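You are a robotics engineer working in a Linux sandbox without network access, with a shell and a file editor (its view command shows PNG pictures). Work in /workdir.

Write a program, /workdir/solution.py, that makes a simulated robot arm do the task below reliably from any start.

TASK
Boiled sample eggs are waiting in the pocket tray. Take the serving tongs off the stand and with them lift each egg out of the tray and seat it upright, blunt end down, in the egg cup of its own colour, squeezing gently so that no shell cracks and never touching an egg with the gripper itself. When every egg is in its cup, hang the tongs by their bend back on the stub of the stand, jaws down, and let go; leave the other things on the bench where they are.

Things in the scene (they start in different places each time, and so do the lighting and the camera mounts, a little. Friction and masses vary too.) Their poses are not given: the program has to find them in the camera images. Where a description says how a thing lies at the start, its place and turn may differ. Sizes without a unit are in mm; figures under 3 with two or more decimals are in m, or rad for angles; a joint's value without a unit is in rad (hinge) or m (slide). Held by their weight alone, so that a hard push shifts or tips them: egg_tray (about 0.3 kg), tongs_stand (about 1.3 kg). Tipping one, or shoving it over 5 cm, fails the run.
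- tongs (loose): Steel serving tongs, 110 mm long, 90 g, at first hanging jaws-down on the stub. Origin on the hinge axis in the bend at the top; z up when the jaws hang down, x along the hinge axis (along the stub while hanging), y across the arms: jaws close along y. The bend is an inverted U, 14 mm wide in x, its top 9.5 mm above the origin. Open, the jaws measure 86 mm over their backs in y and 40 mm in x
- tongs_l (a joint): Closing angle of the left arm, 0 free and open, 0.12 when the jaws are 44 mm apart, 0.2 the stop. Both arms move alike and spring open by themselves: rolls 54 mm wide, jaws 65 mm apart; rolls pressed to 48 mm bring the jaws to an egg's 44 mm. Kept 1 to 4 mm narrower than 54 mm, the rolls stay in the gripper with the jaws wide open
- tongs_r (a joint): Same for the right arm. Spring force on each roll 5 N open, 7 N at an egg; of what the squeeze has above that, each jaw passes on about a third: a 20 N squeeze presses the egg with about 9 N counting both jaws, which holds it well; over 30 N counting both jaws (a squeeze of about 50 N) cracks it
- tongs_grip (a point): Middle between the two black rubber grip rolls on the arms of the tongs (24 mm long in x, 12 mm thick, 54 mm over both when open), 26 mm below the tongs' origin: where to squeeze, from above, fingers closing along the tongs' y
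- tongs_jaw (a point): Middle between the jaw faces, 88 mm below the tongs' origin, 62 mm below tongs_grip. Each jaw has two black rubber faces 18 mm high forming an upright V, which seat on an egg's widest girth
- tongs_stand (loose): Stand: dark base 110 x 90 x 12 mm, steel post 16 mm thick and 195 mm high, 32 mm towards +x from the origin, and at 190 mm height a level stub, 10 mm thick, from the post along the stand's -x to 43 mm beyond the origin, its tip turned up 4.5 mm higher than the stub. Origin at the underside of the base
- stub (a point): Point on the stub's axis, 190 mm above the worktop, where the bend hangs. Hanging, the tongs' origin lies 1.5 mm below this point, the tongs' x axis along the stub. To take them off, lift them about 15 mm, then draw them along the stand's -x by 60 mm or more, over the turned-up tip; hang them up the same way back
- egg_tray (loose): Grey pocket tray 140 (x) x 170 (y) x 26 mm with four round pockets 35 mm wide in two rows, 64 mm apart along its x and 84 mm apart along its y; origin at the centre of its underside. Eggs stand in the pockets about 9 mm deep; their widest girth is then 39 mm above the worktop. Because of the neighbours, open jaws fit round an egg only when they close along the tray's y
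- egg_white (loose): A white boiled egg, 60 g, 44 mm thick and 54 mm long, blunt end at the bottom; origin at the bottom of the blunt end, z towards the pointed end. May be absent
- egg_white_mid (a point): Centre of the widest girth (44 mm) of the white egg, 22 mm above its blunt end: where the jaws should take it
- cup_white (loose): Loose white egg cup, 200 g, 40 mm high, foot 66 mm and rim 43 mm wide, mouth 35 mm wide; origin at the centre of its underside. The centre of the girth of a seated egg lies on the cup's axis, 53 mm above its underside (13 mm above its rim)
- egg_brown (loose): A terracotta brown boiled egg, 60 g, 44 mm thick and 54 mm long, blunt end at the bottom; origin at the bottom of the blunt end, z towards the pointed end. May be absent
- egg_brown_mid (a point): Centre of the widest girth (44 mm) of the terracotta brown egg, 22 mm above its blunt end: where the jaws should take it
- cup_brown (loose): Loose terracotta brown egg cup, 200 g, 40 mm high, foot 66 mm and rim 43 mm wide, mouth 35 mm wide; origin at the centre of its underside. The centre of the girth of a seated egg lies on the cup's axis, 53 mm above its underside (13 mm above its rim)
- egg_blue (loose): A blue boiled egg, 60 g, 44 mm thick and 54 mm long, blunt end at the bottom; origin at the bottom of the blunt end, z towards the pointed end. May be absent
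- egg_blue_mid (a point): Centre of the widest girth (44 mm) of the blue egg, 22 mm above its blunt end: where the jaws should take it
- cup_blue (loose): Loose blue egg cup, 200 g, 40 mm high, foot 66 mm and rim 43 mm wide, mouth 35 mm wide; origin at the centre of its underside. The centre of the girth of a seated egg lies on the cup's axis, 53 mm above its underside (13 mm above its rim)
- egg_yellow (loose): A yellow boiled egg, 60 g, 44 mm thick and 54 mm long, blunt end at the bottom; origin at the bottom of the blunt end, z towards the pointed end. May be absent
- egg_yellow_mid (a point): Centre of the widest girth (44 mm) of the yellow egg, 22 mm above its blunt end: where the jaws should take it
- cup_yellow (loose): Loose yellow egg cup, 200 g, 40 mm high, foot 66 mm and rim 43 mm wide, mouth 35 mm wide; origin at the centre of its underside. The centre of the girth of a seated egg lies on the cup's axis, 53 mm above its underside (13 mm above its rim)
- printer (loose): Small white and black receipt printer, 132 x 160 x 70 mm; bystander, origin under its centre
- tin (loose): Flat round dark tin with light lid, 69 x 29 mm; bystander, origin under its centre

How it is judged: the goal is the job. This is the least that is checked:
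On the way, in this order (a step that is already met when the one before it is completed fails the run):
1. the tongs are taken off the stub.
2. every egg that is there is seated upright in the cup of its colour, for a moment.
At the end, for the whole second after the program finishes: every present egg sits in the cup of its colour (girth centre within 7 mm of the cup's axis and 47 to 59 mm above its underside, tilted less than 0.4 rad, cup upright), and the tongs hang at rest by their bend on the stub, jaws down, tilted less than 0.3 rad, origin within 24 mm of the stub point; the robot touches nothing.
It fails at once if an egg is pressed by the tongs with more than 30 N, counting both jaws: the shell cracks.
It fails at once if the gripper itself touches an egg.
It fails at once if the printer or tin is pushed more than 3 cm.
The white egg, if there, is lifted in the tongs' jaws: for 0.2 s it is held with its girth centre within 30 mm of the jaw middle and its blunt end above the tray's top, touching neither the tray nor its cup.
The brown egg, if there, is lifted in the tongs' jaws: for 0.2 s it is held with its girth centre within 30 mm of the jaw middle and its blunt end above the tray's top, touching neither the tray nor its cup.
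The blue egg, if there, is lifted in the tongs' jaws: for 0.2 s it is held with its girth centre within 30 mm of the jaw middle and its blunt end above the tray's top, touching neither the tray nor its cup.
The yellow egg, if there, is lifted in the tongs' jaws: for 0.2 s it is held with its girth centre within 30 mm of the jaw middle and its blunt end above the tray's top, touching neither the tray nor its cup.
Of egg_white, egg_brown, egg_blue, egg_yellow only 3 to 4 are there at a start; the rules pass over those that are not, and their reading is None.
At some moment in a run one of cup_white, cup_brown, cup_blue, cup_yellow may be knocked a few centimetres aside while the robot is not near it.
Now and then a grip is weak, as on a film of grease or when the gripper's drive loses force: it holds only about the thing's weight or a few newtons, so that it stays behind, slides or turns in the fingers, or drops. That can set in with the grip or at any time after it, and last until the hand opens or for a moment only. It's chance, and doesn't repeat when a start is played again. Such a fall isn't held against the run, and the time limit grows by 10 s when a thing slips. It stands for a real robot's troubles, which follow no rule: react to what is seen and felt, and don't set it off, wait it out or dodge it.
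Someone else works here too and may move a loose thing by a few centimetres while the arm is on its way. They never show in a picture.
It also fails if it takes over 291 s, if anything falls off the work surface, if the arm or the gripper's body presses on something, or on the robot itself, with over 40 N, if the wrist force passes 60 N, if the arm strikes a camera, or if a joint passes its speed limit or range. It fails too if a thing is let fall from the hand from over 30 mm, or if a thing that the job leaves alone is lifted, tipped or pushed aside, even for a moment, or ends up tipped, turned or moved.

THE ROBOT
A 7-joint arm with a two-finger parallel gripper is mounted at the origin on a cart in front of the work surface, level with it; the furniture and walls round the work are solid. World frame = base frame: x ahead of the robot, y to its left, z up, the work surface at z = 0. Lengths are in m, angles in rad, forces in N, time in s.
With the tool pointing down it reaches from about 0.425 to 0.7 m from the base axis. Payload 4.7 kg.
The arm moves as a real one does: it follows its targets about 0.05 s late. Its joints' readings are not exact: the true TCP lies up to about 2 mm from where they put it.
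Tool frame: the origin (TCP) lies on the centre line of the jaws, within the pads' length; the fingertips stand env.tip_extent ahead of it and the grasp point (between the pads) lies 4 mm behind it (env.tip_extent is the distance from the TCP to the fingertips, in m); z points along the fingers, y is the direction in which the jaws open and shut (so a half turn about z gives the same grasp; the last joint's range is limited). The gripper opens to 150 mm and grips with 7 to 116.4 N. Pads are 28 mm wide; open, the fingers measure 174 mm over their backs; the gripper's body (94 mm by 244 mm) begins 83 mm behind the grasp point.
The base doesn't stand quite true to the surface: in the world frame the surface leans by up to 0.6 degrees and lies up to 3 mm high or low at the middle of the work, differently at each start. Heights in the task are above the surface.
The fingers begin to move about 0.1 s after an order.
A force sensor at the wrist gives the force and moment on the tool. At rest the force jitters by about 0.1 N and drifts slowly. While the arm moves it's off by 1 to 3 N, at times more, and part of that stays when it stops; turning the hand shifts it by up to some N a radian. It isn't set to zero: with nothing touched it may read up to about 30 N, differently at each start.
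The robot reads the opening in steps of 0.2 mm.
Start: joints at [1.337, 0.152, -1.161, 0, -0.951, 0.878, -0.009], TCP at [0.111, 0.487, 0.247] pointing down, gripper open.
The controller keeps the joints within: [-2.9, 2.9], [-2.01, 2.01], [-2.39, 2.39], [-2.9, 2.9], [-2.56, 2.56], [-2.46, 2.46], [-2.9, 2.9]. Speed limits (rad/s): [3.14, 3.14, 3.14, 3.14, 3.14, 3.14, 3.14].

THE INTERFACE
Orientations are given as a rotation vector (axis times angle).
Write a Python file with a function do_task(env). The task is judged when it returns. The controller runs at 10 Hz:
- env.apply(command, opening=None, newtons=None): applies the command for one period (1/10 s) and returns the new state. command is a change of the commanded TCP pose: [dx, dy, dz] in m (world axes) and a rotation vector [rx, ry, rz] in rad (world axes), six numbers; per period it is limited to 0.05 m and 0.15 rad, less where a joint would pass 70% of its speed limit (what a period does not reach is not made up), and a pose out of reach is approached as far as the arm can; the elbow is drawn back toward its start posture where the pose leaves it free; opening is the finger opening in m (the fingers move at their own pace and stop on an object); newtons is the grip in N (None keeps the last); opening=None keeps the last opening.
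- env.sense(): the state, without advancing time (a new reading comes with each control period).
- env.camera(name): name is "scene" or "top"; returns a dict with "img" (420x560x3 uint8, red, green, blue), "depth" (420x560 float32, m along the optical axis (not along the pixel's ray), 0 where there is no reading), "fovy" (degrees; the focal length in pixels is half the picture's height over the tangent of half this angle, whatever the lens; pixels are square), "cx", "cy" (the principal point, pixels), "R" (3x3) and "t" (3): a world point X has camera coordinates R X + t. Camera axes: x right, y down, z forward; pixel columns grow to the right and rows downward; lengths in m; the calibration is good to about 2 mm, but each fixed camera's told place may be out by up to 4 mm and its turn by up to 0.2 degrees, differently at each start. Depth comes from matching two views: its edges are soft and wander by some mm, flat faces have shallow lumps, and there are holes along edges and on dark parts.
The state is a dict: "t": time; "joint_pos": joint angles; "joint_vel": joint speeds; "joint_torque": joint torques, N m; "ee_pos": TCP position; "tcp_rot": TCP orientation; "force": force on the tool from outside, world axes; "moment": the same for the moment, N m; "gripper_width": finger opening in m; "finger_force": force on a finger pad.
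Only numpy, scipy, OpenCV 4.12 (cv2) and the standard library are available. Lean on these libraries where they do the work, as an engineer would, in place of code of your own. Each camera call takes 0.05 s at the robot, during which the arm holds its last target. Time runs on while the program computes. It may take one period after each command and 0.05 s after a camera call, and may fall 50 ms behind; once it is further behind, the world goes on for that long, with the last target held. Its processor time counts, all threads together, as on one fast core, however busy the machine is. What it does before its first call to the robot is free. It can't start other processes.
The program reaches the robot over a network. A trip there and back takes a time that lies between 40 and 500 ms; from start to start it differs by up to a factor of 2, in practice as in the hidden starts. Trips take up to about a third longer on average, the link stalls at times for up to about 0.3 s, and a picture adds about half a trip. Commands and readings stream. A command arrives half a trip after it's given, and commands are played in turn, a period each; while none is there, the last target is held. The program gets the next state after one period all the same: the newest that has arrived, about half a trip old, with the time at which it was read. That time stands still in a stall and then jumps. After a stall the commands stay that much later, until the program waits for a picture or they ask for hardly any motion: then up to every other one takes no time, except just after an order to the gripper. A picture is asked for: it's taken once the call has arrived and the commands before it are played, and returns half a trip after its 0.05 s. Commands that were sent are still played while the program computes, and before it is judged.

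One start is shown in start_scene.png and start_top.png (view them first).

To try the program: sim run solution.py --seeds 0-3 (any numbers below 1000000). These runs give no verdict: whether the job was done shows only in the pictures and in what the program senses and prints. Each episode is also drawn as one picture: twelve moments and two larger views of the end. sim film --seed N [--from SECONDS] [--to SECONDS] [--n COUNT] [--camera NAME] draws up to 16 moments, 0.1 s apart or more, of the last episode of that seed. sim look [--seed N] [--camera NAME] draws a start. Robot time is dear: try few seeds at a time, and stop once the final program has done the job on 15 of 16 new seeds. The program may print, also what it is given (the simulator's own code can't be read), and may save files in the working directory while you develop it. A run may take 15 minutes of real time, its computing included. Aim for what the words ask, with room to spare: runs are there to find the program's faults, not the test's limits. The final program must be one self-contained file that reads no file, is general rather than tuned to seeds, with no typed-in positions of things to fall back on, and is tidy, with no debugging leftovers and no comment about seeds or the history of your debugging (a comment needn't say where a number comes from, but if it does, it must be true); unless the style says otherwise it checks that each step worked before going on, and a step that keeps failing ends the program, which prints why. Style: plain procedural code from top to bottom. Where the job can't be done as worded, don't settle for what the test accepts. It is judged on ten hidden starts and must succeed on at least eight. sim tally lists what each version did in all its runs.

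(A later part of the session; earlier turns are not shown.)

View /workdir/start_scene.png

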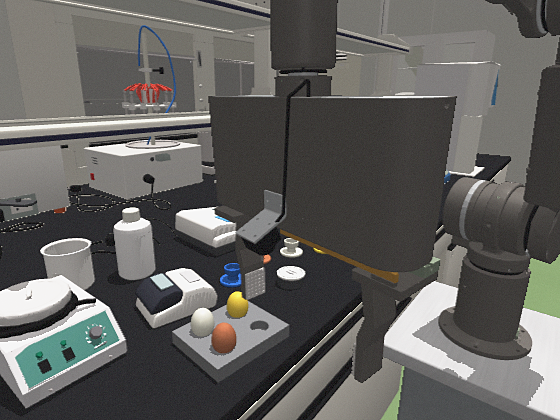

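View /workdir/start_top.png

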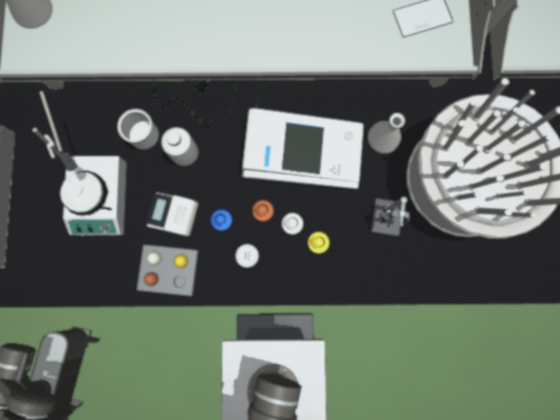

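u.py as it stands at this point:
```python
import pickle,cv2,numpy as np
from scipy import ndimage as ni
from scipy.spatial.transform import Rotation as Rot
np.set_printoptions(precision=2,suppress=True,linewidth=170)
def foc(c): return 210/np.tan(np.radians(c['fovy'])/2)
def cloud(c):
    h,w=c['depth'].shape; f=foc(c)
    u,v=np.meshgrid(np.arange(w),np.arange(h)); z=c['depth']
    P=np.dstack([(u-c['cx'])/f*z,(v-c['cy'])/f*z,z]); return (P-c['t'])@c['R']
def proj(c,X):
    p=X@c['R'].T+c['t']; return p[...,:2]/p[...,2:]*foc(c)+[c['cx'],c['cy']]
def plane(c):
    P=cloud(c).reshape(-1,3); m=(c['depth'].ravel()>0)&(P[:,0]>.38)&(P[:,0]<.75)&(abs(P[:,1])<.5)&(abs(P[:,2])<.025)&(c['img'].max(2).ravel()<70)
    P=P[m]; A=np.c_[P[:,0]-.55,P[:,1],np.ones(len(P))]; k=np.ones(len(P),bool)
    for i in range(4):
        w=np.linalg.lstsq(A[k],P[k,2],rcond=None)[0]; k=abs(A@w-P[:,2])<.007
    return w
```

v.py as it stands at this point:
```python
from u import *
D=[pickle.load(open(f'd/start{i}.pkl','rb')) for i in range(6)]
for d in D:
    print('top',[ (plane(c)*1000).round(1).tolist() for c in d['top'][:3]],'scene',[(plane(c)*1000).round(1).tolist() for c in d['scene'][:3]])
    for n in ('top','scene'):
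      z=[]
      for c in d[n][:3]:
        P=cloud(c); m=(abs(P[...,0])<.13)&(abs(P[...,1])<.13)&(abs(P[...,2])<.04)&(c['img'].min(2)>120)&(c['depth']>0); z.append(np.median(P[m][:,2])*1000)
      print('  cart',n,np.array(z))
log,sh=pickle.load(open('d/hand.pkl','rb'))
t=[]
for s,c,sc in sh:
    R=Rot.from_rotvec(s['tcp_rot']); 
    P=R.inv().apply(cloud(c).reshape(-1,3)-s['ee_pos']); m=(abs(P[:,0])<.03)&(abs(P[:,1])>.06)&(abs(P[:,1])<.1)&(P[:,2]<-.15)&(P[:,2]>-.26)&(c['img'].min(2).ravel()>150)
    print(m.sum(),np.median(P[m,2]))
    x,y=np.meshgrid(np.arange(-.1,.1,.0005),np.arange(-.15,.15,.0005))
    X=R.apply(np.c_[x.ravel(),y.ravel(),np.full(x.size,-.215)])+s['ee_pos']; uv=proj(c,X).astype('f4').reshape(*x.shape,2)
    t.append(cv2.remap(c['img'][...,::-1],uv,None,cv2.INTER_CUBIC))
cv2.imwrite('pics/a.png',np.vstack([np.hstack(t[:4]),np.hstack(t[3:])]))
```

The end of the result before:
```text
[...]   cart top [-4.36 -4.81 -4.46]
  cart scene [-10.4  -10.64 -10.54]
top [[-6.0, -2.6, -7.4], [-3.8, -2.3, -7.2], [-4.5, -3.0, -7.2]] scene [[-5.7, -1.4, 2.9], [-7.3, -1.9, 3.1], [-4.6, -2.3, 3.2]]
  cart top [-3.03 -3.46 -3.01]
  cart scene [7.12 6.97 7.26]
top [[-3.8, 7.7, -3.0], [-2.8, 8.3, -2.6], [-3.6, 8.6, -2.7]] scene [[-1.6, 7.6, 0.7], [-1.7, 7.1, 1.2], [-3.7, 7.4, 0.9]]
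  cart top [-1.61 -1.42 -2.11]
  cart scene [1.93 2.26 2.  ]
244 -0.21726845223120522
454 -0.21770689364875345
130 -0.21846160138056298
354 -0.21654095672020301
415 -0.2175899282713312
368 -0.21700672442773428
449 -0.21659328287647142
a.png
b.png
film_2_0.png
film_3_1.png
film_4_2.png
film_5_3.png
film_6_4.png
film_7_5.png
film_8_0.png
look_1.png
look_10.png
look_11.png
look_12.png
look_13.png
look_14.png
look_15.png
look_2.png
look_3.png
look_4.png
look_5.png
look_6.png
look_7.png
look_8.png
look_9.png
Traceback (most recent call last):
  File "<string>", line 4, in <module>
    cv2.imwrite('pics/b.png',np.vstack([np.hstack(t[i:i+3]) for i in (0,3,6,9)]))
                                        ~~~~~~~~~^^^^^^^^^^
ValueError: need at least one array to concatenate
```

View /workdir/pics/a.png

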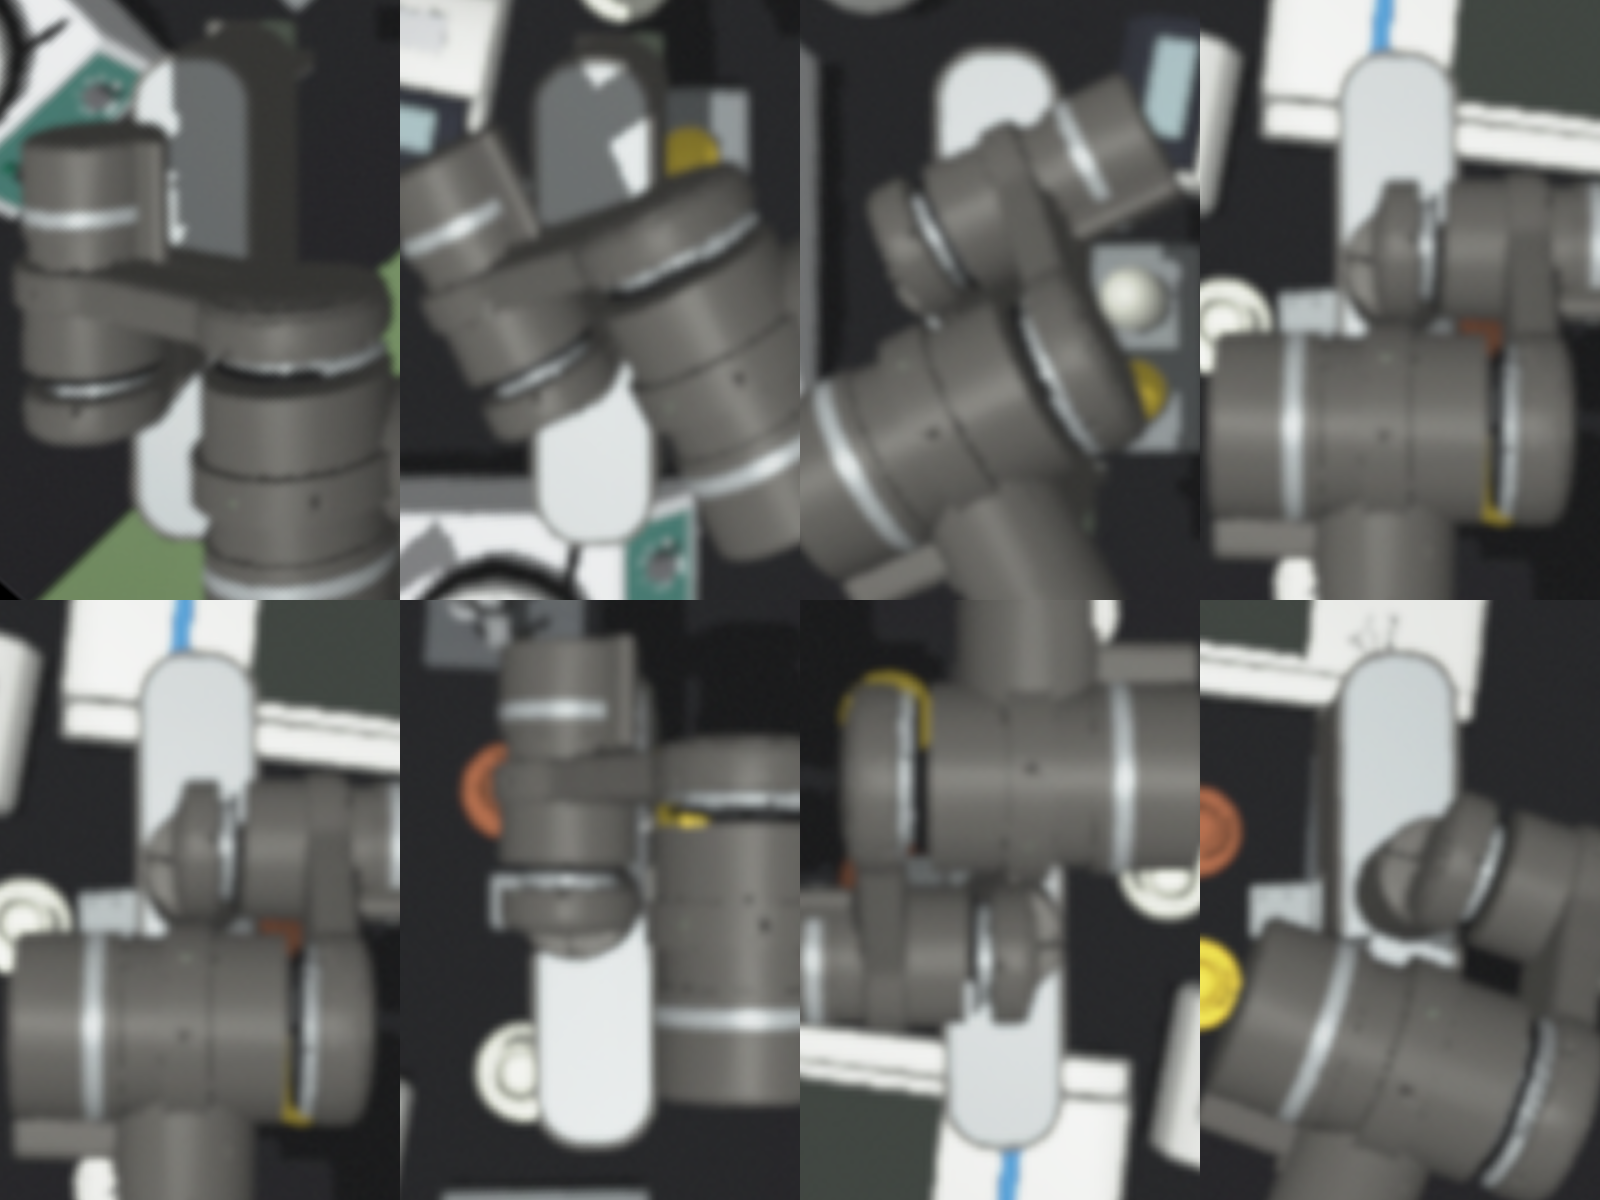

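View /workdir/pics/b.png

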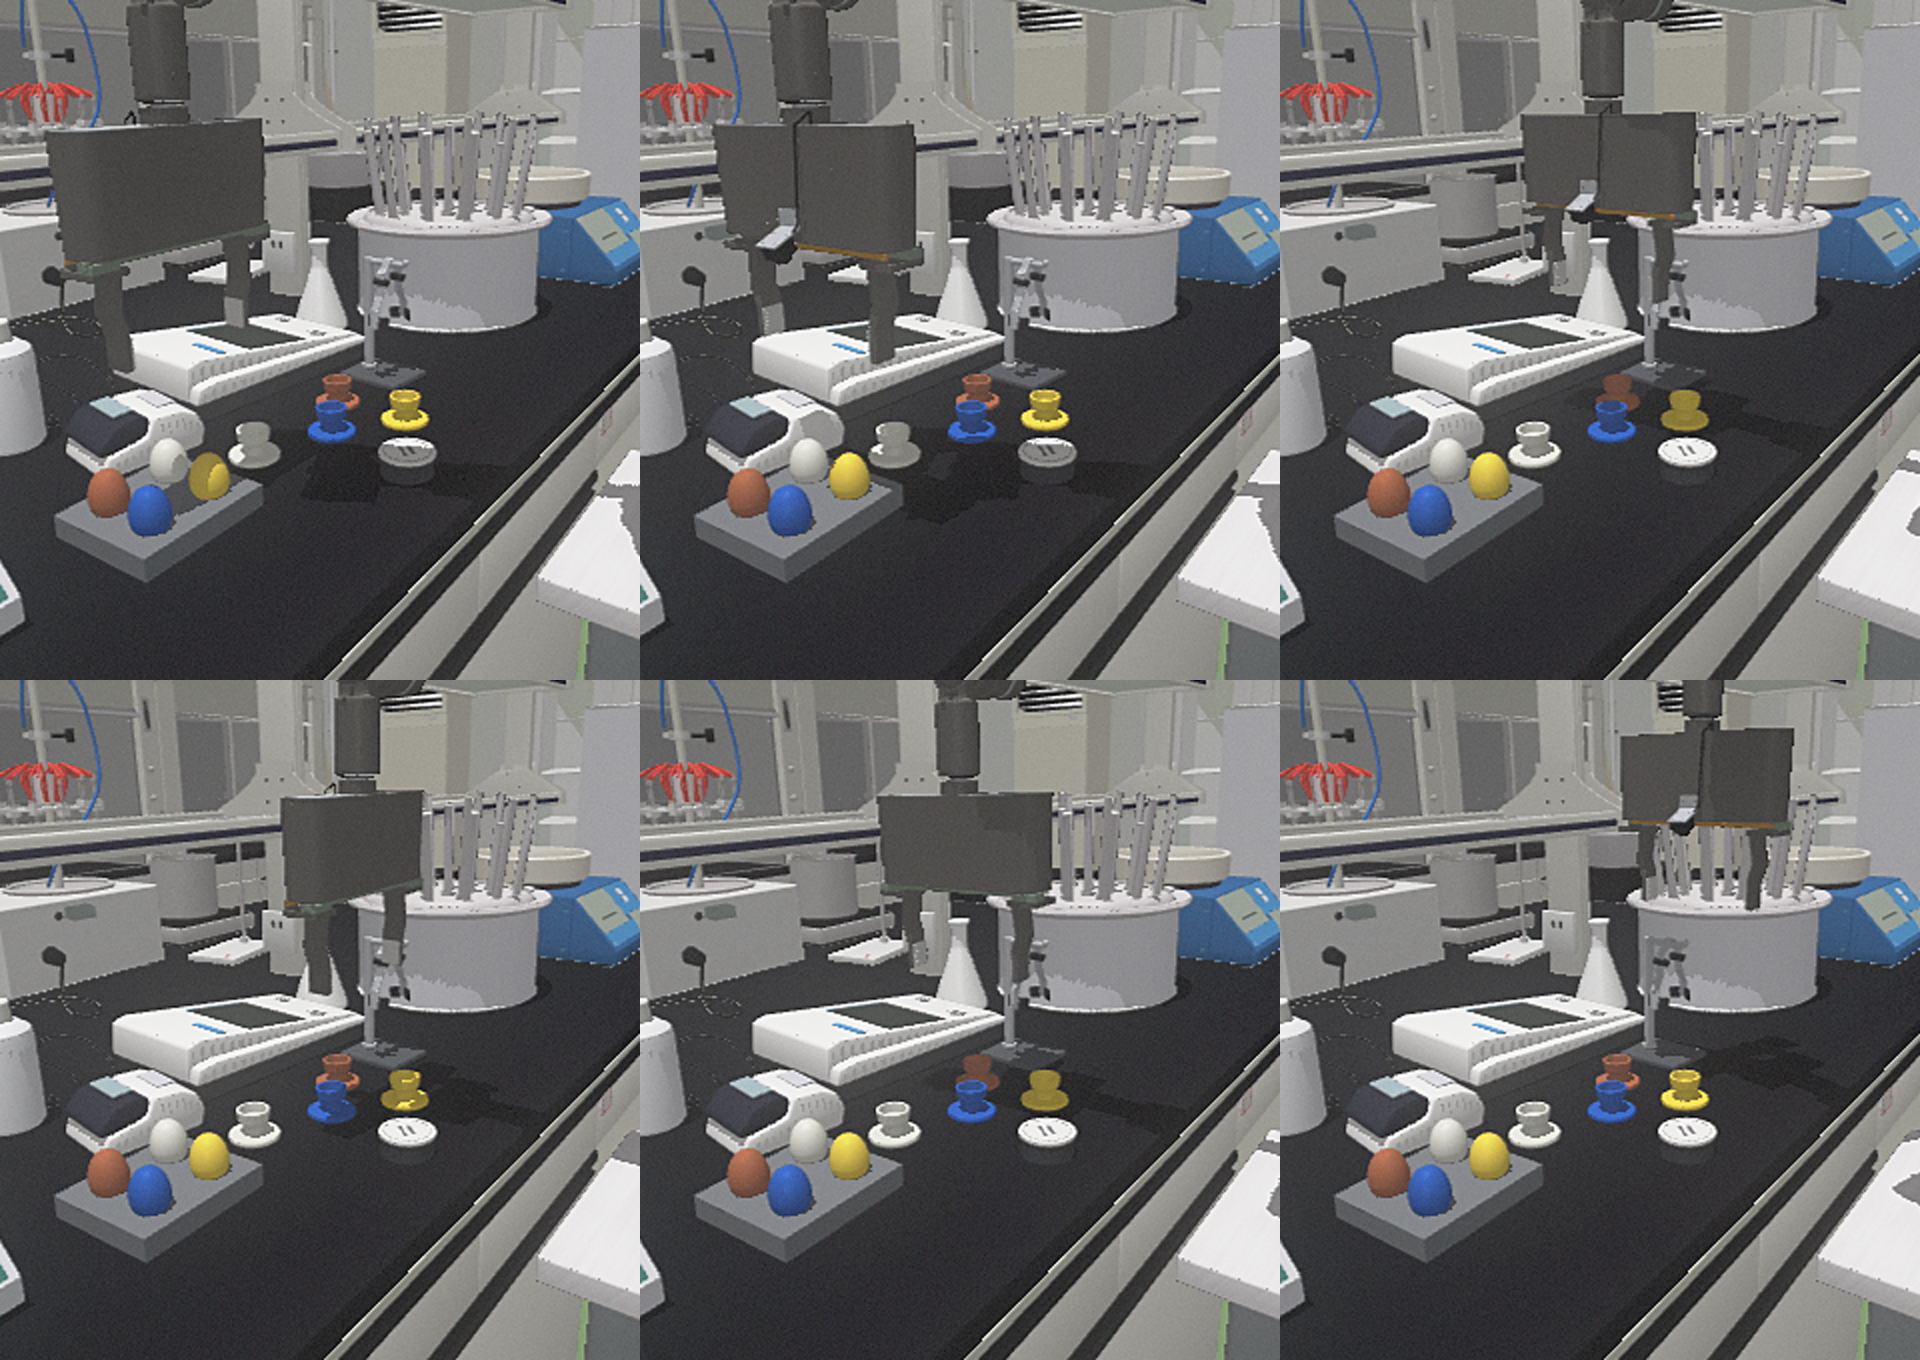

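```bash
cd /workdir; python3 -c "
import cv2,numpy as np,glob
t=[cv2.resize(cv2.imread('pics/look_%d.png'%f)[130:330,90:460],None,fx=1.6,fy=1.6) for f in range(4,16)]
cv2.imwrite('pics/b.png',np.vstack([np.hstack(t[i:i+3]) for i in (0,3,6,9)]))"
cat > probe.py <<'E'
import numpy as np, pickle, time, os
from scipy.spatial.transform import Rotation as Rot
def down(yaw,tilt=0): return Rot.from_euler('z',yaw)*Rot.from_euler('y',np.pi+tilt)
def do_task(env):
    first=(env.camera('top'),env.camera('scene'))
    for k in range(8): s=env.apply(np.zeros(6))
    P=s['ee_pos'].copy(); R=Rot.from_rotvec(s['tcp_rot']); log=[]; shots=[]; touches=[]
    print(P,s['tcp_rot'])
    def move(p,r,v=0.35,shot=True,op=None):
        nonlocal P,R
        d=np.array(p)-P; w=(r*R.inv()).as_rotvec()
        n=int(max(10,19*np.linalg.norm(d)/v,19*np.linalg.norm(w)/1.0))
        u=np.linspace(0,1,n+1); u=10*u**3-15*u**4+6*u**5
        for k in np.diff(u): log.append(env.apply(np.r_[d*k,w*k],op,20))
        P=np.array(p,float);R=r
        for k in range(5): log.append(env.apply(np.zeros(6)))
        if shot:
            a,b=env.camera('top'),env.camera('scene'); log.append(env.apply(np.zeros(6))); shots.append((log[-1],a,b))
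    def touch():
        for k in range(4): s=env.apply(np.zeros(6))
        f0=s['force']; tr=[]
        for k in range(60):
            s=env.apply([0,0,-.0007,0,0,0]); P[2]-=.0007; tr.append([P[2]*1000,s['ee_pos'][2]*1000,(s['force']-f0)[2]])
            if tr[-1][2]>4: break
        for k in range(4):
            s=env.apply(np.zeros(6)); tr.append([P[2]*1000,s['ee_pos'][2]*1000,(s['force']-f0)[2]])
        print(np.round(tr[-14:],1).tolist(),np.round(np.abs(np.array(tr)[:-8,2]).max(),2)); touches.append(s)
    move([.38,.30,.27],down(.2),op=0.0)
    move([.43,.2,.15],down(0))
    move([.43,.2,.15],down(-.3))
    move([.43,.0,.15],down(-.3))
    move([.40,-.15,.15],down(-.6))
    move([.40,-.28,.27],down(-.8))
    move([.40,-.15,.15],down(0),shot=False)
    for y in (-.2,.2):
        move([.39,y,.1],down(0),shot=False);move([.39,y,.025],down(0),shot=False); touch(); move([.39,y,.1],down(0),shot=False)
    pickle.dump((first,log,shots,touches),open('/workdir/d/cal.pkl','wb'))
E
for s in 0 1 4; do sim run probe.py --seeds $s; mv d/cal.pkl d/cal$s.pkl; done
cat > v.py <<'E'
from u import *
t=[]
for k in (0,1,4):
  first,log,sh,to=pickle.load(open(f'd/cal{k}.pkl','rb'))
  t.append(np.hstack([s[1]['img'][130:340,100:420,::-1] for s in sh]))
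cv2.imwrite('pics/a.png',np.vstack(t))
E
python3 v.py
```

View /workdir/pics/b.png

View /workdir/pics/a.png

```text
seed 0: ran (35.05 s)
  peaks (forces smoothed over 0.04 s; joint_speed as a share of its limit): {'wrist_N': 19.67, 'joint_speed': 0.41}
  printed:
    [0.10920995 0.48598545 0.24272645] [ 1.95246902 -2.44664421  0.00540588]
    [[9.6, 14.6, -0.0], [8.9, 14.0, 0.2], [8.2, 13.2, 0.4], [7.5, 12.5, 0.5], [6.8, 11.8, 0.7], [6.1, 11.5, -0.0], [5.4, 11.5, -0.0], [4.7, 9.8, -0.0], [4.0, 9.6, 3.5], [3.3, 9.6, 7.9], [3.3, 9.5, 13.2], [3.3, 9.5, 17.8], [3.3, 9.5, 19.2], [3.3, 9.5, 19.2]] 0.66
    [[12.4, 17.7, -0.2], [11.7, 17.0, 0.2], [11.0, 16.2, -0.1], [10.3, 15.5, -0.1], [9.6, 15.0, -0.0], [8.9, 14.2, -0.2], [8.2, 13.5, -0.1], [7.5, 12.9, 0.1], [6.8, 12.2, -0.1], [6.1, 11.8, 5.3], [6.1, 11.7, 9.8], [6.1, 11.7, 11.1], [6.1, 11.7, 14.6], [6.1, 11.7, 14.5]] 0.95
seed 0 drawn, picture: /workdir/pics/film_9_0.png
1 run
seed 1: stopped at 17.97 s: the arm or the gripper's body pressed on something with over 40 N (gripper body/arm wrist3 on tongs_stand_c4) (17.97 s)
  peaks (forces smoothed over 0.04 s; joint_speed as a share of its limit): {'wrist_N': 41.17, 'joint_speed': 0.26}
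  printed:
    [0.10617265 0.4854468  0.24275958] [ 1.95776902 -2.43909702  0.00862461]
seed 1 drawn, picture: /workdir/pics/film_10_1.png
1 run
seed 4: stopped at 29.05 s: the force at the wrist passed 60 N (29.05 s)
  peaks (forces smoothed over 0.04 s; joint_speed as a share of its limit): {'wrist_N': 60.05, 'joint_speed': 0.3}
  printed:
    [0.10720197 0.48487933 0.24275659] [ 1.95456461 -2.44073967  0.00948301]
    [[13.1, 17.9, 0.0], [12.4, 17.2, -0.1], [11.7, 16.6, 0.1], [11.0, 15.8, 0.3], [10.3, 15.2, 0.3], [9.6, 14.5, 0.5], [8.9, 13.7, 0.4], [8.2, 13.1, 0.0], [7.5, 12.3, -0.1], [6.8, 12.1, 5.1], [6.8, 12.1, 11.1], [6.8, 12.0, 12.8], [6.8, 12.0, 12.9], [6.8, 12.0, 13.0]] 0.47
seed 4 drawn, picture: /workdir/pics/film_11_4.png
1 run
mv: cannot stat 'd/cal.pkl': No such file or directory
mv: cannot stat 'd/cal.pkl': No such file or directory
Traceback (most recent call last):
  File "/workdir/v.py", line 4, in <module>
    first,log,sh,to=pickle.load(open(f'd/cal{k}.pkl','rb'))
                                ~~~~^^^^^^^^^^^^^^^^^^^^^^
FileNotFoundError: [Errno 2] No such file or directory: 'd/cal1.pkl'
```

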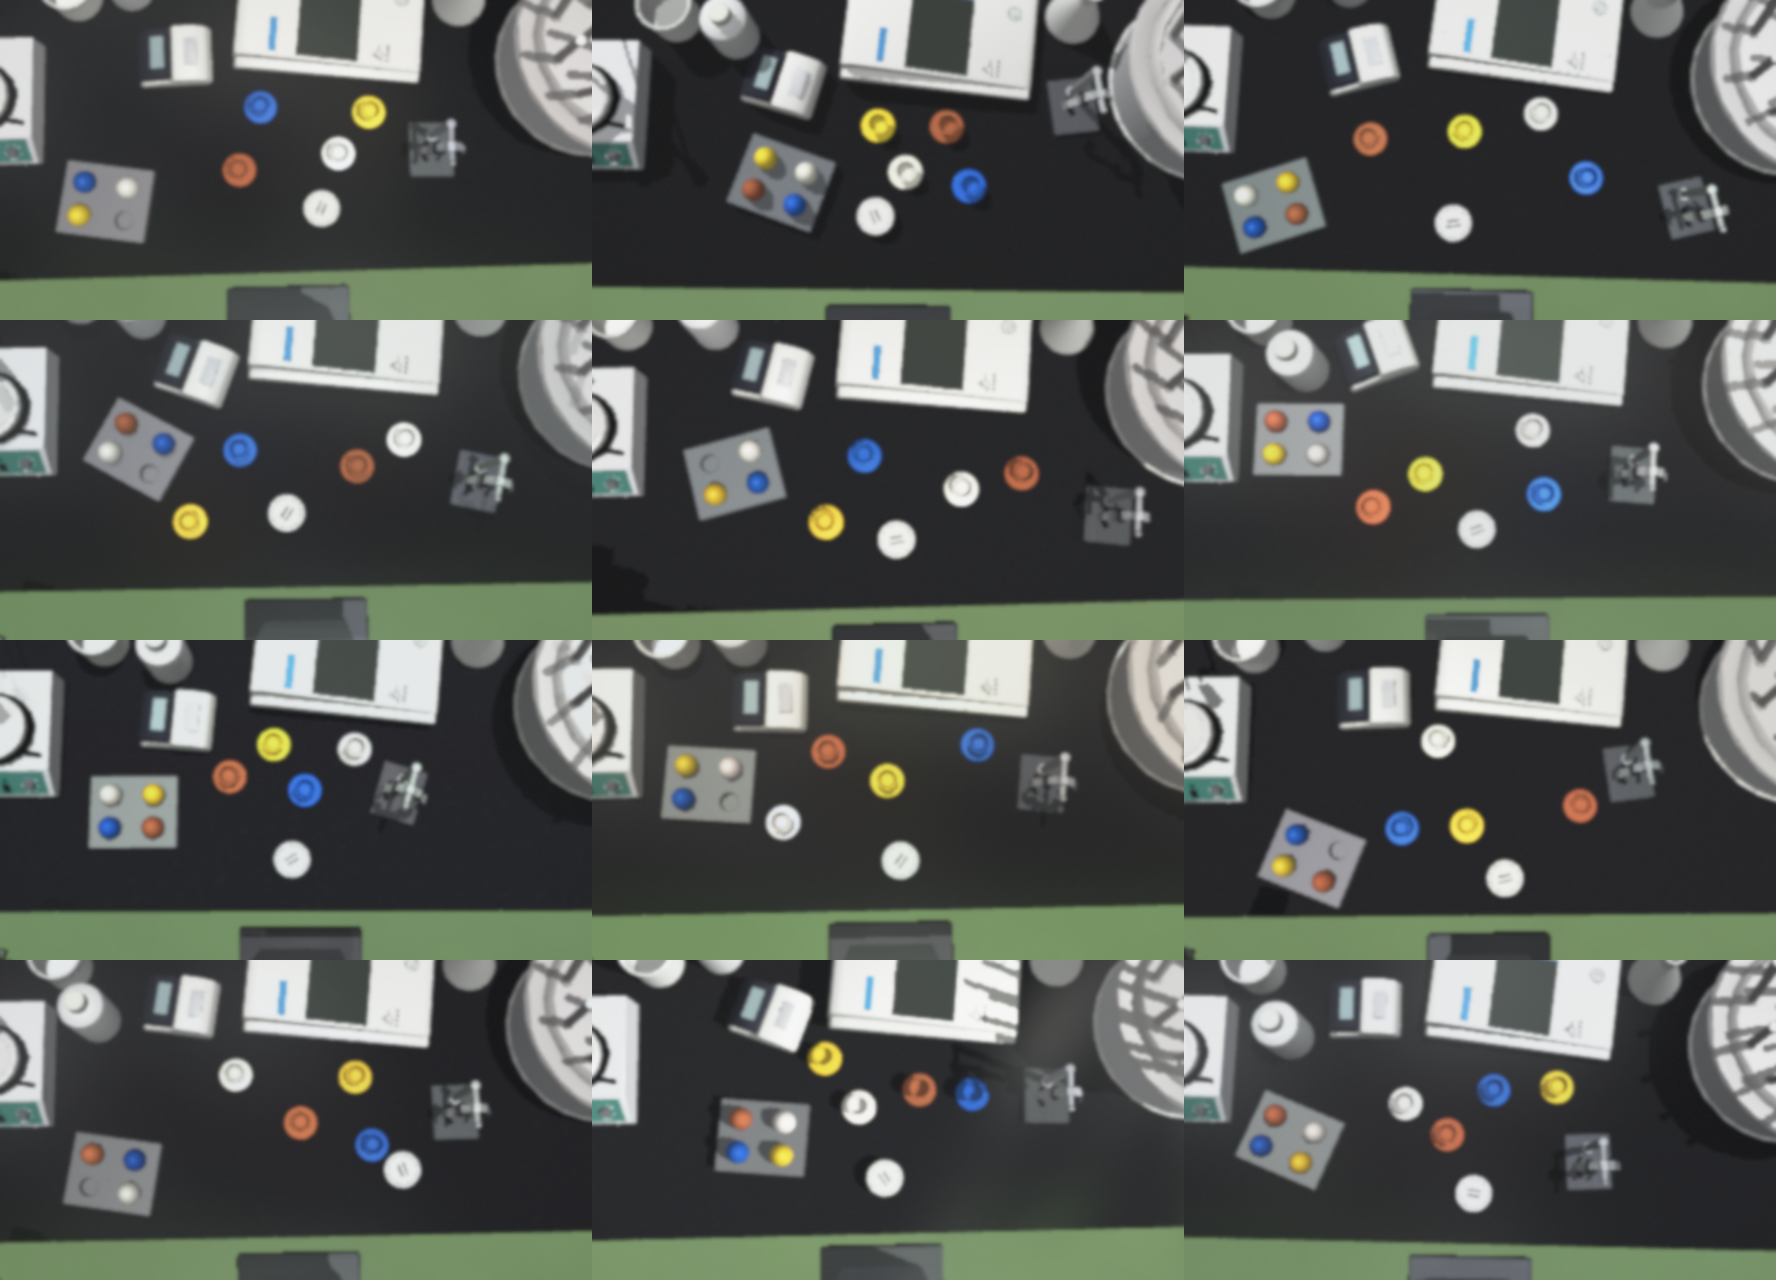

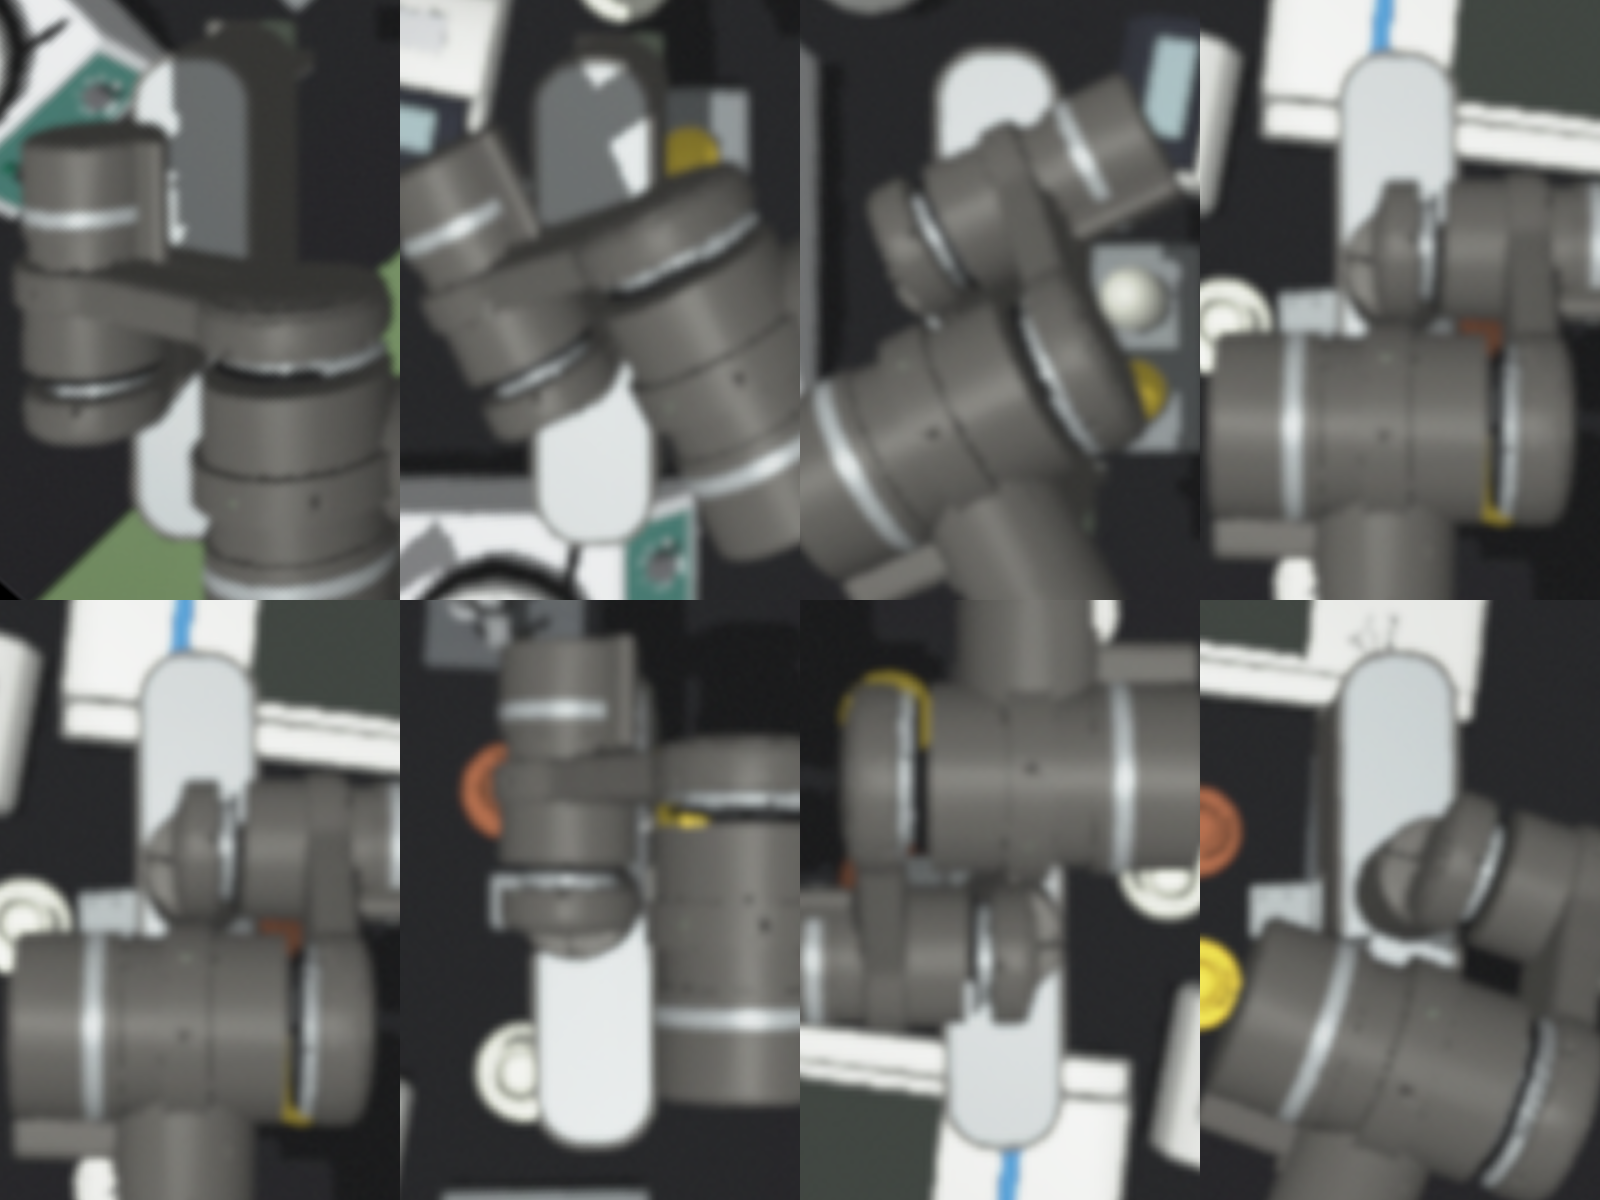

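```bash
cd /workdir; cat > vis.py <<'E'
import cv2
import numpy as np
from scipy import ndimage
from scipy.optimize import least_squares
from scipy.spatial.transform import Rotation

# ---------------------------------------------------------------- pictures

def project(pic, points):
    p = points @ pic["R"].T + pic["t"]
    return p[..., :2] / p[..., 2:] * pic["f"] + pic["centre"]


def cloud(pic):
    """The point each pixel sees, NaN where there is no depth."""
    depth = np.where(pic["depth"] > 0, pic["depth"], np.nan) * pic["scale"]
    rows, cols = np.indices(depth.shape)
    rays = np.dstack([(cols - pic["centre"][0]) / pic["f"], (rows - pic["centre"][1]) / pic["f"], np.ones(depth.shape)])
    return (rays * depth[..., None] - pic["t"]) @ pic["R"]


def sample(pic, image, points):
    """Values of an image at a 2-D array of points in space."""
    return cv2.remap(image, project(pic, points).astype(np.float32), None, cv2.INTER_CUBIC, borderMode=cv2.BORDER_REPLICATE)


def brightness(pic):
    return pic["img"].max(axis=2).astype(np.float32)


def turn(yaw):
    return Rotation.from_euler("z", yaw).as_matrix()


def place(pose, points):
    """Points of a thing that stands on the worktop at pose = (x, y, yaw)."""
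    return np.asarray(points) @ turn(pose[2]).T + [pose[0], pose[1], 0]


def circle(radius, z, x=0.0, count=48):
    """An outline is an array of rows: point, outward normal."""
    a = np.linspace(0, 2 * np.pi, count, endpoint=False)
    normals = np.c_[np.cos(a), np.sin(a), 0 * a]
    return np.c_[radius * normals + [x, 0, z], normals]


def side(start, end, z):
    """Straight piece of outline, with the outside on its right."""
    start, end = np.array(start), np.array(end)
    length = np.linalg.norm(end - start)
    dx, dy = (end - start) / length
    return np.array([[*p, z, dy, -dx, 0] for p in np.linspace(start, end, int(length / 0.003) + 1)])


def rectangle(size_x, size_y, z):
    a, b, m = size_x / 2, size_y / 2, 0.005
    return np.vstack([side((a, m - b), (a, b - m), z), side((a - m, b), (m - a, b), z),
                      side((-a, b - m), (-a, m - b), z), side((m - a, -b), (a - m, -b), z)])


def find_edges(pic, points, normals, reach):
    """Offset along each normal of the steepest fall from bright to dark, and its steepness in levels per mm."""
    step = 0.0005
    s = np.arange(-reach, reach + step / 2, step)
    profiles = sample(pic, brightness(pic), points[:, None] + s[:, None] * normals[:, None])
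    fall = -ndimage.gaussian_filter1d(profiles, 2.0, axis=1, order=1, mode="nearest") / (step * 1000)
    peak = fall.max(axis=1)
    weight = np.clip(fall - 0.7 * peak[:, None], 0, None) + 1e-9
    weight *= np.abs(s - s[fall.argmax(axis=1)][:, None]) < 0.004
    offset = weight @ s / weight.sum(axis=1)
    return offset, np.where(np.abs(offset) < reach - 0.0015, peak, 0)


def fit_outline(pic, outline, pose):
    """Refine a pose on the edges. Returns it, the share of the outline that was seen, and by how much it is larger."""
    x = np.r_[pose, 0.0]
    for reach in (0.008, 0.006):
        points, normals = place(x, outline[:, :3]), outline[:, 3:] @ turn(x[2]).T
        offset, steep = find_edges(pic, points, normals, reach)
        edges = points + offset[:, None] * normals
        weight = np.clip(steep / 4 - 0.25, 0, 1)

        def misfit(q):
            return weight * (np.sum((edges - place(q, outline[:, :3])) * normals, axis=1) - q[3]) * 1000

        x = least_squares(lambda q: np.r_[misfit(q), q[2] - pose[2]], x, loss="cauchy", f_scale=0.7, x_scale=[1, 1, 10, 1]).x
    return x[:3], np.mean((weight > 0.3) & (np.abs(misfit(x)) < 1.5 * weight)), x[3]


CELL = 0.003
GRID_X, GRID_Y = np.arange(0.26, 0.86, CELL), np.arange(-0.62, 0.62, CELL)
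GRID = np.dstack(np.meshgrid(GRID_X, GRID_Y, indexing="ij"))


def plan_view(pic, image, z):
    return sample(pic, image, np.dstack([GRID, np.full(GRID.shape[:2], z)]))


def outline_scores(pic, outline, yaws):
    """For every yaw and grid cell, from -1 to 1, how well the picture's edges run along a level outline."""
    view = np.log(np.clip(plan_view(pic, brightness(pic), outline[:, 2].mean()), 10, None))
    gx, gy = np.gradient(view)
    size = np.hypot(gx, gy) + 0.04
    half = int(np.linalg.norm(outline[:, :2], axis=1).max() / CELL) + 2
    scores = []
    for yaw in yaws:
        i, j = np.round(outline[:, :3] @ turn(yaw).T / CELL + half).astype(int).T[:2]
        normals = outline[:, 3:] @ turn(yaw).T
        score = 0
        for gradient, component in zip((gx, gy), normals.T):
            kernel = np.zeros((2 * half + 1, 2 * half + 1), np.float32)
            np.add.at(kernel, (i, j), -component / len(outline))
            score = score + cv2.filter2D(gradient / size, -1, kernel, borderType=cv2.BORDER_CONSTANT)
        scores.append(score)
    return np.array(scores)


def best_pose(scores, yaws):
    k, i, j = np.unravel_index(scores.argmax(), scores.shape)
    return np.array([GRID_X[i], GRID_Y[j], yaws[k]])


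def colour_name(rgb):
    red, green, blue = np.asarray(rgb, float)
    if min(rgb) > 0.7 * max(rgb):
        return "white"
    if blue > red:
        return "blue"
    return "yellow" if green > 0.7 * red else "brown"


def near(points, xy, radius):
    return np.hypot(points[..., 0] - xy[0], points[..., 1] - xy[1]) < radius


CUP_FOOT = circle(0.033, 0.003)
TRAY_TOP = rectangle(0.140, 0.170, 0.026)
POCKETS = np.array([[x, y, 0.039] for x in (-0.032, 0.032) for y in (-0.042, 0.042)])
STAND_BASE = rectangle(0.110, 0.090, 0.012)
STAND_TOP = np.vstack([side((-0.036, -0.005), (0.020, -0.005), 0.190), side((0.020, 0.005), (-0.036, 0.005), 0.190),
                       circle(0.008, 0.195, x=0.032, count=12)[np.r_[0:4, 9:12]]])


def find_cups(pic):
    points = cloud(pic)
    scores = outline_scores(pic, CUP_FOOT, [0.0])[0]
    cups = {}
    for i, j in np.argwhere((scores == ndimage.maximum_filter(scores, 11)) & (scores > 0.5)):
        pose, seen, larger = fit_outline(pic, CUP_FOOT, [GRID_X[i], GRID_Y[j], 0.0])
        ring = place(pose, circle(0.027, 0.005)[:, :3])[None]
        colour = colour_name(np.median(sample(pic, pic["img"], ring)[0], axis=0))
        foot = np.nanmedian(points[near(points, pose, 0.033) & ~near(points, pose, 0.026), 2])
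        bowl = np.nanmedian(points[near(points, pose, 0.02), 2])
        print(colour,pose[:2]*1000,round(scores[i,j],2),round(seen,2),np.array([larger,foot,bowl])*1000)
    return cups


def find_tray(pic):
    yaws = np.radians(np.arange(-90, 90, 4))
    sc=outline_scores(pic, TRAY_TOP, yaws)
    pose, seen, l = fit_outline(pic, TRAY_TOP, best_pose(sc, yaws))
    print('tray',pose*[1000,1000,57.3],sc.max(),seen,l*1000)
    return pose

def find_stand(pic):
    yaws = np.radians(np.arange(-90, 90, 4))
    sc=outline_scores(pic, STAND_BASE, yaws)+outline_scores(pic, STAND_TOP, yaws)
    p0=best_pose(sc, yaws)
    for o in (STAND_BASE,STAND_TOP,np.vstack([STAND_BASE,STAND_TOP])):
        pose, seen, l = fit_outline(pic, o, p0)
        print('stand',pose*[1000,1000,57.3],sc.max(),round(seen,2),round(l*1000,2))
    prof=[]
    xs=np.arange(-.04,.022,.002)
    P=np.array([[[x,y,.190-abs(y)*.9] for x in xs] for y in (-.016,-.012,.012,.016)])
    print(sample(pic,brightness(pic),place(pose,P)).mean(0).astype(int))
    return pose
E
cat > v.py <<'E'
from u import *
import vis,time
D=[pickle.load(open(f'd/start{i}.pkl','rb')) for i in range(6)]
for d in D:
    c=d['top'][0]; w=plane(c)
    Rt=Rot.from_rotvec([w[1],-w[0],0]).as_matrix(); o=np.array([0,0,w[2]-.55*w[0]])
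    pic=dict(c,f=foc(c),centre=np.array([c['cx'],c['cy']]),scale=1,R=c['R']@Rt,t=c['t']+c['R']@o)
    t=time.process_time();vis.find_cups(pic);t1=time.process_time();vis.find_tray(pic);t2=time.process_time();vis.find_stand(pic);print(t1-t,t2-t1,time.process_time()-t2)
E
python3 v.py
```

```text
white [356.7   52.54] 0.84 1.0 [ 3.26 23.84 25.45]
yellow [433.25 -71.71] 0.91 1.0 [ 1.31  4.73 22.42]
white [480.05 354.52] 0.55 0.46 [-2.01 27.79 39.86]
blue [496.14  15.01] 0.91 1.0 [ 0.91  3.43 22.47]
white [537.93 124.98] 0.91 1.0 [ 1.36 10.42 26.32]
brown [548.42 -72.19] 0.9 1.0 [ 0.94  6.45 22.92]
white [ 578.57 -186.97] 0.6 0.54 [-2.84 10.2  24.67]
white [604.36 507.41] 0.53 0.35 [-0.57 79.69 92.68]
white [636.49 506.13] 0.55 0.48 [-2.93 82.12 88.01]
white [706.96 238.37] 0.51 0.29 [ 0.79 63.5  62.95]
white [714.48 508.23] 0.55 0.44 [-2.17 55.65 75.08]
white [816.19 429.42] 0.53 0.65 [ 3.41 30.38  6.78]
white [821.38 453.23] 0.54 0.44 [-1.35 36.95  0.29]
tray [520.76 291.95   0.3 ] 0.8716152 1.0 1.4362055103072333
stand [ 550.12 -200.75   -3.38] 1.5149586 0.75 -0.04
stand [ 546.38 -201.12   -3.42] 1.5149586 1.0 0.45
stand [ 550.13 -201.17   -3.42] 1.5149586 0.8 0.2
[ 68  63  60  57  56  55  54  55  58  67  87 114 137 150 157 157 155 146 129 108  90  79  76  77  82  88  94  98  99  99  97]
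0.34197815899999995 0.39022913000000004 0.5843485799999999
white [406.51 382.52] 0.51 0.44 [-2.3  29.24 36.78]
white [408.03  10.24] 0.83 1.0 [ 3.38 22.53 27.79]
white [414.38 268.54] 0.51 0.4 [ 1.53 24.18 52.96]
yellow [ 446.63 -148.01] 0.91 1.0 [ 1.76  6.82 24.84]
blue [484.5  86.3] 0.91 1.0 [ 1.09  4.73 23.23]
white [492.76 384.21] 0.61 0.46 [-1.77 27.87 34.52]
white [556.18  14.15] 0.91 1.0 [ 1.62  8.23 25.37]
brown [578.27 143.01] 0.9 1.0 [ 1.23  6.72 20.97]
white [597.78 516.77] 0.5 0.31 [-0.96 79.23 95.21]
white [ 634.21 -591.12] 0.51 0.35 [ -0.09 206.13 246.22]
white [ 720.18 -570.54] 0.52 0.42 [ -2.49 208.94 218.48]
white [806.76 481.7 ] 0.71 0.65 [-3.1  40.47  4.65]
tray [450.37 319.2    1.9 ] 0.86832714 1.0 1.6924909939295636
stand [ 426.71 -274.03   11.97] 1.5969625 0.85 0.48
stand [ 420.66 -276.02   12.04] 1.5969625 1.0 -0.04
stand [ 426.88 -274.65   11.73] 1.5969625 0.82 0.23
[ 79  78  77  77  77  76  73  72  83 108 132 146 151 152 153 151 140 121 100  84  79  79  79  78  78  77  77  77  75  71  69]
0.29716326000000004 0.38746729999999996 0.57400919
white [408.7  -15.05] 0.83 1.0 [ 3.33 22.6  31.77]
blue [455.37 -96.13] 0.9 1.0 [ 0.78  7.61 25.15]
yellow [468.8   91.27] 0.91 1.0 [ 1.3   8.86 27.28]
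white [ 499.05 -218.78] 0.55 0.42 [-2.62 13.01 23.45]
white [524.83 395.7 ] 0.56 0.54 [-3.43 10.88 25.37]
white [ 548.04 -213.2 ] 0.55 0.33 [-0.68  9.7  38.8 ]
brown [ 548.8  -114.29] 0.9 0.92 [ 0.98 10.07 25.32]
white [564.55   9.13] 0.9 1.0 [ 1.35  4.94 24.01]
white [566.24 531.04] 0.51 0.56 [ -3.37 100.11 112.64]
white [603.5  509.62] 0.55 0.42 [-1.51 86.08 95.57]
white [692.09 533.72] 0.57 0.52 [-3.1  84.24 82.86]
white [696.09 246.44] 0.55 0.42 [ 1.17 59.27 59.6 ]
white [715.46 255.84] 0.52 0.42 [-2.61 26.18 49.78]
white [715.44 178.3 ] 0.51 0.46 [ 2.12 57.   61.07]
white [ 803.63 -352.34] 0.52 0.33 [  2.95  70.21 114.07]
white [822.22 443.89] 0.51 0.4 [-0.98 34.44  0.59]
white [ 822.94 -358.93] 0.53 0.48 [  0.54 111.26 127.08]
tray [535.5  313.24 -27.69] 0.8779906 1.0 1.3402579257693084
stand [ 525.64 -231.15    6.5 ] 1.6314294 0.79 -0.54
stand [ 520.2  -233.21    6.98] 1.6314294 0.93 0.66
stand [ 525.7  -231.57    6.58] 1.6314294 0.71 -0.34
[ 57  57  57  58  59  60  60  60  67  86 115 143 162 169 169 164 153 135 110  86  70  63  61  63  66  71  75  78  81  84  87]
0.4237501100000003 0.3797942000000001 0.5635114889999997
white [ 334.35 -150.81] 0.83 1.0 [ 3.37 25.05 28.96]
yellow [399.42 404.81] 0.5 0.42 [-3.03 22.18 31.  ]
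yellow [427.14 123.72] 0.91 1.0 [ 1.38  5.92 21.79]
white [ 431.68 -120.84] 0.91 1.0 [ 1.35 10.62 24.94]
brown [530.41  49.42] 0.91 1.0 [ 1.03  7.9  26.48]
blue [535.71 -76.69] 0.91 1.0 [ 0.62  4.25 23.64]
white [601.09 507.65] 0.51 0.27 [ 0.39 82.15 99.71]
white [711.17 534.29] 0.54 0.4 [ 0.33 76.08 75.22]
white [720.44 229.6 ] 0.51 0.31 [ 1.39 63.9  61.74]
white [801.79 445.47] 0.69 0.46 [-1.44 40.93  4.42]
tray [428.56 328.93 -13.23] 0.8795769 0.9744897959183674 1.5762419249883184
stand [ 511.37 -351.93    9.12] 1.2824662 0.72 -0.33
stand [ 507.25 -354.33    9.52] 1.2824662 0.98 0.11
stand [ 511.45 -352.87    9.24] 1.2824662 0.72 -0.05
[ 78  76  73  70  67  66  65  62  62  73  95 121 143 153 155 150 139 123 101  85  77  75  76  76  76  76  75  73  71  69  71]
0.24874368000000047 0.38317734999999953 0.5525277200000005
white [352.83  42.9 ] 0.85 1.0 [ 3.23 19.41 27.47]
yellow [462.99 -84.82] 0.91 1.0 [ 1.28  5.8  23.01]
blue [472.   125.28] 0.91 1.0 [ 1.08  8.28 24.34]
white [ 473.37 -293.8 ] 0.55 0.4 [-0.9  12.72 30.17]
white [494.14 361.06] 0.56 0.42 [-2.22 24.41 32.53]
white [559.63 535.45] 0.5 0.52 [ -3.22  94.9  101.79]
brown [567.57  29.94] 0.9 1.0 [ 1.1   5.6  23.59]
white [ 579.34 -106.47] 0.9 1.0 [ 1.23 10.24 27.57]
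white [596.64 512.64] 0.5 0.35 [-1.53 83.19 92.95]
white [737.82 247.99] 0.53 0.31 [ 1.33 62.29 64.  ]
tray [458.01 290.78   8.71] 0.86521757 1.0 1.8185055426383223
stand [ 496.94 -310.88   -4.7 ] 1.631176 0.73 1.93
stand [ 490.4  -309.97   -3.82] 1.631176 1.0 0.29
stand [ 495.1  -310.15   -4.11] 1.631176 0.69 0.49
[ 64  63  63  65  68  71  72  73  79  92 115 141 159 167 170 168 163 149 126 101  83  75  73  73  72  69  65  62  61  61  61]
0.2465916400000001 0.3767910099999998 0.5697801499999997
white [338.2  445.66] 0.55 0.48 [-2.36 68.21 36.64]
white [361.73  40.  ] 0.85 1.0 [ 3.14 27.22 32.21]
white [ 384.6 -349.8] 0.53 0.42 [-2.84 13.63 80.65]
white [418.88 481.05] 0.53 0.46 [-2.9  23.41 36.13]
yellow [481.89 123.02] 0.91 1.0 [ 1.13  7.2  25.85]
blue [484.24  -2.82] 0.91 1.0 [ 1.05  6.23 26.99]
white [526.49 -96.58] 0.9 1.0 [ 1.3  10.08 26.38]
brown [ 542.55 -208.33] 0.91 1.0 [ 1.17  9.2  26.93]
white [601.32 509.92] 0.5 0.33 [ -1.    83.73 100.09]
white [ 754.21 -500.19] 0.54 0.42 [ -1.51 200.05 207.65]
white [ 791.94 -395.73] 0.55 0.33 [ -2.16  95.96 127.56]
white [ 816.16 -556.31] 0.51 0.46 [  3.25 230.51 201.18]
white [828.76 428.66] 0.58 0.44 [-2.25 63.46  4.75]
tray [399.84 401.82  22.86] 0.87286234 1.0 1.4857514420836426
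stand [ 409.99 -364.77   -0.09] 1.2251269 0.71 -0.6
stand [ 404.96 -366.82    0.91] 1.2251269 0.96 -0.03
stand [ 410.12 -366.2    -0.5 ] 1.2251269 0.68 -0.19
[ 81  81  81  81  81  80  78  78  83  99 121 139 153 160 161 158 143 121 101  85  79  79  79  79  79  79  76  71  67  63  63]
0.3373056099999996 0.3838481299999996 0.563581279000001
```

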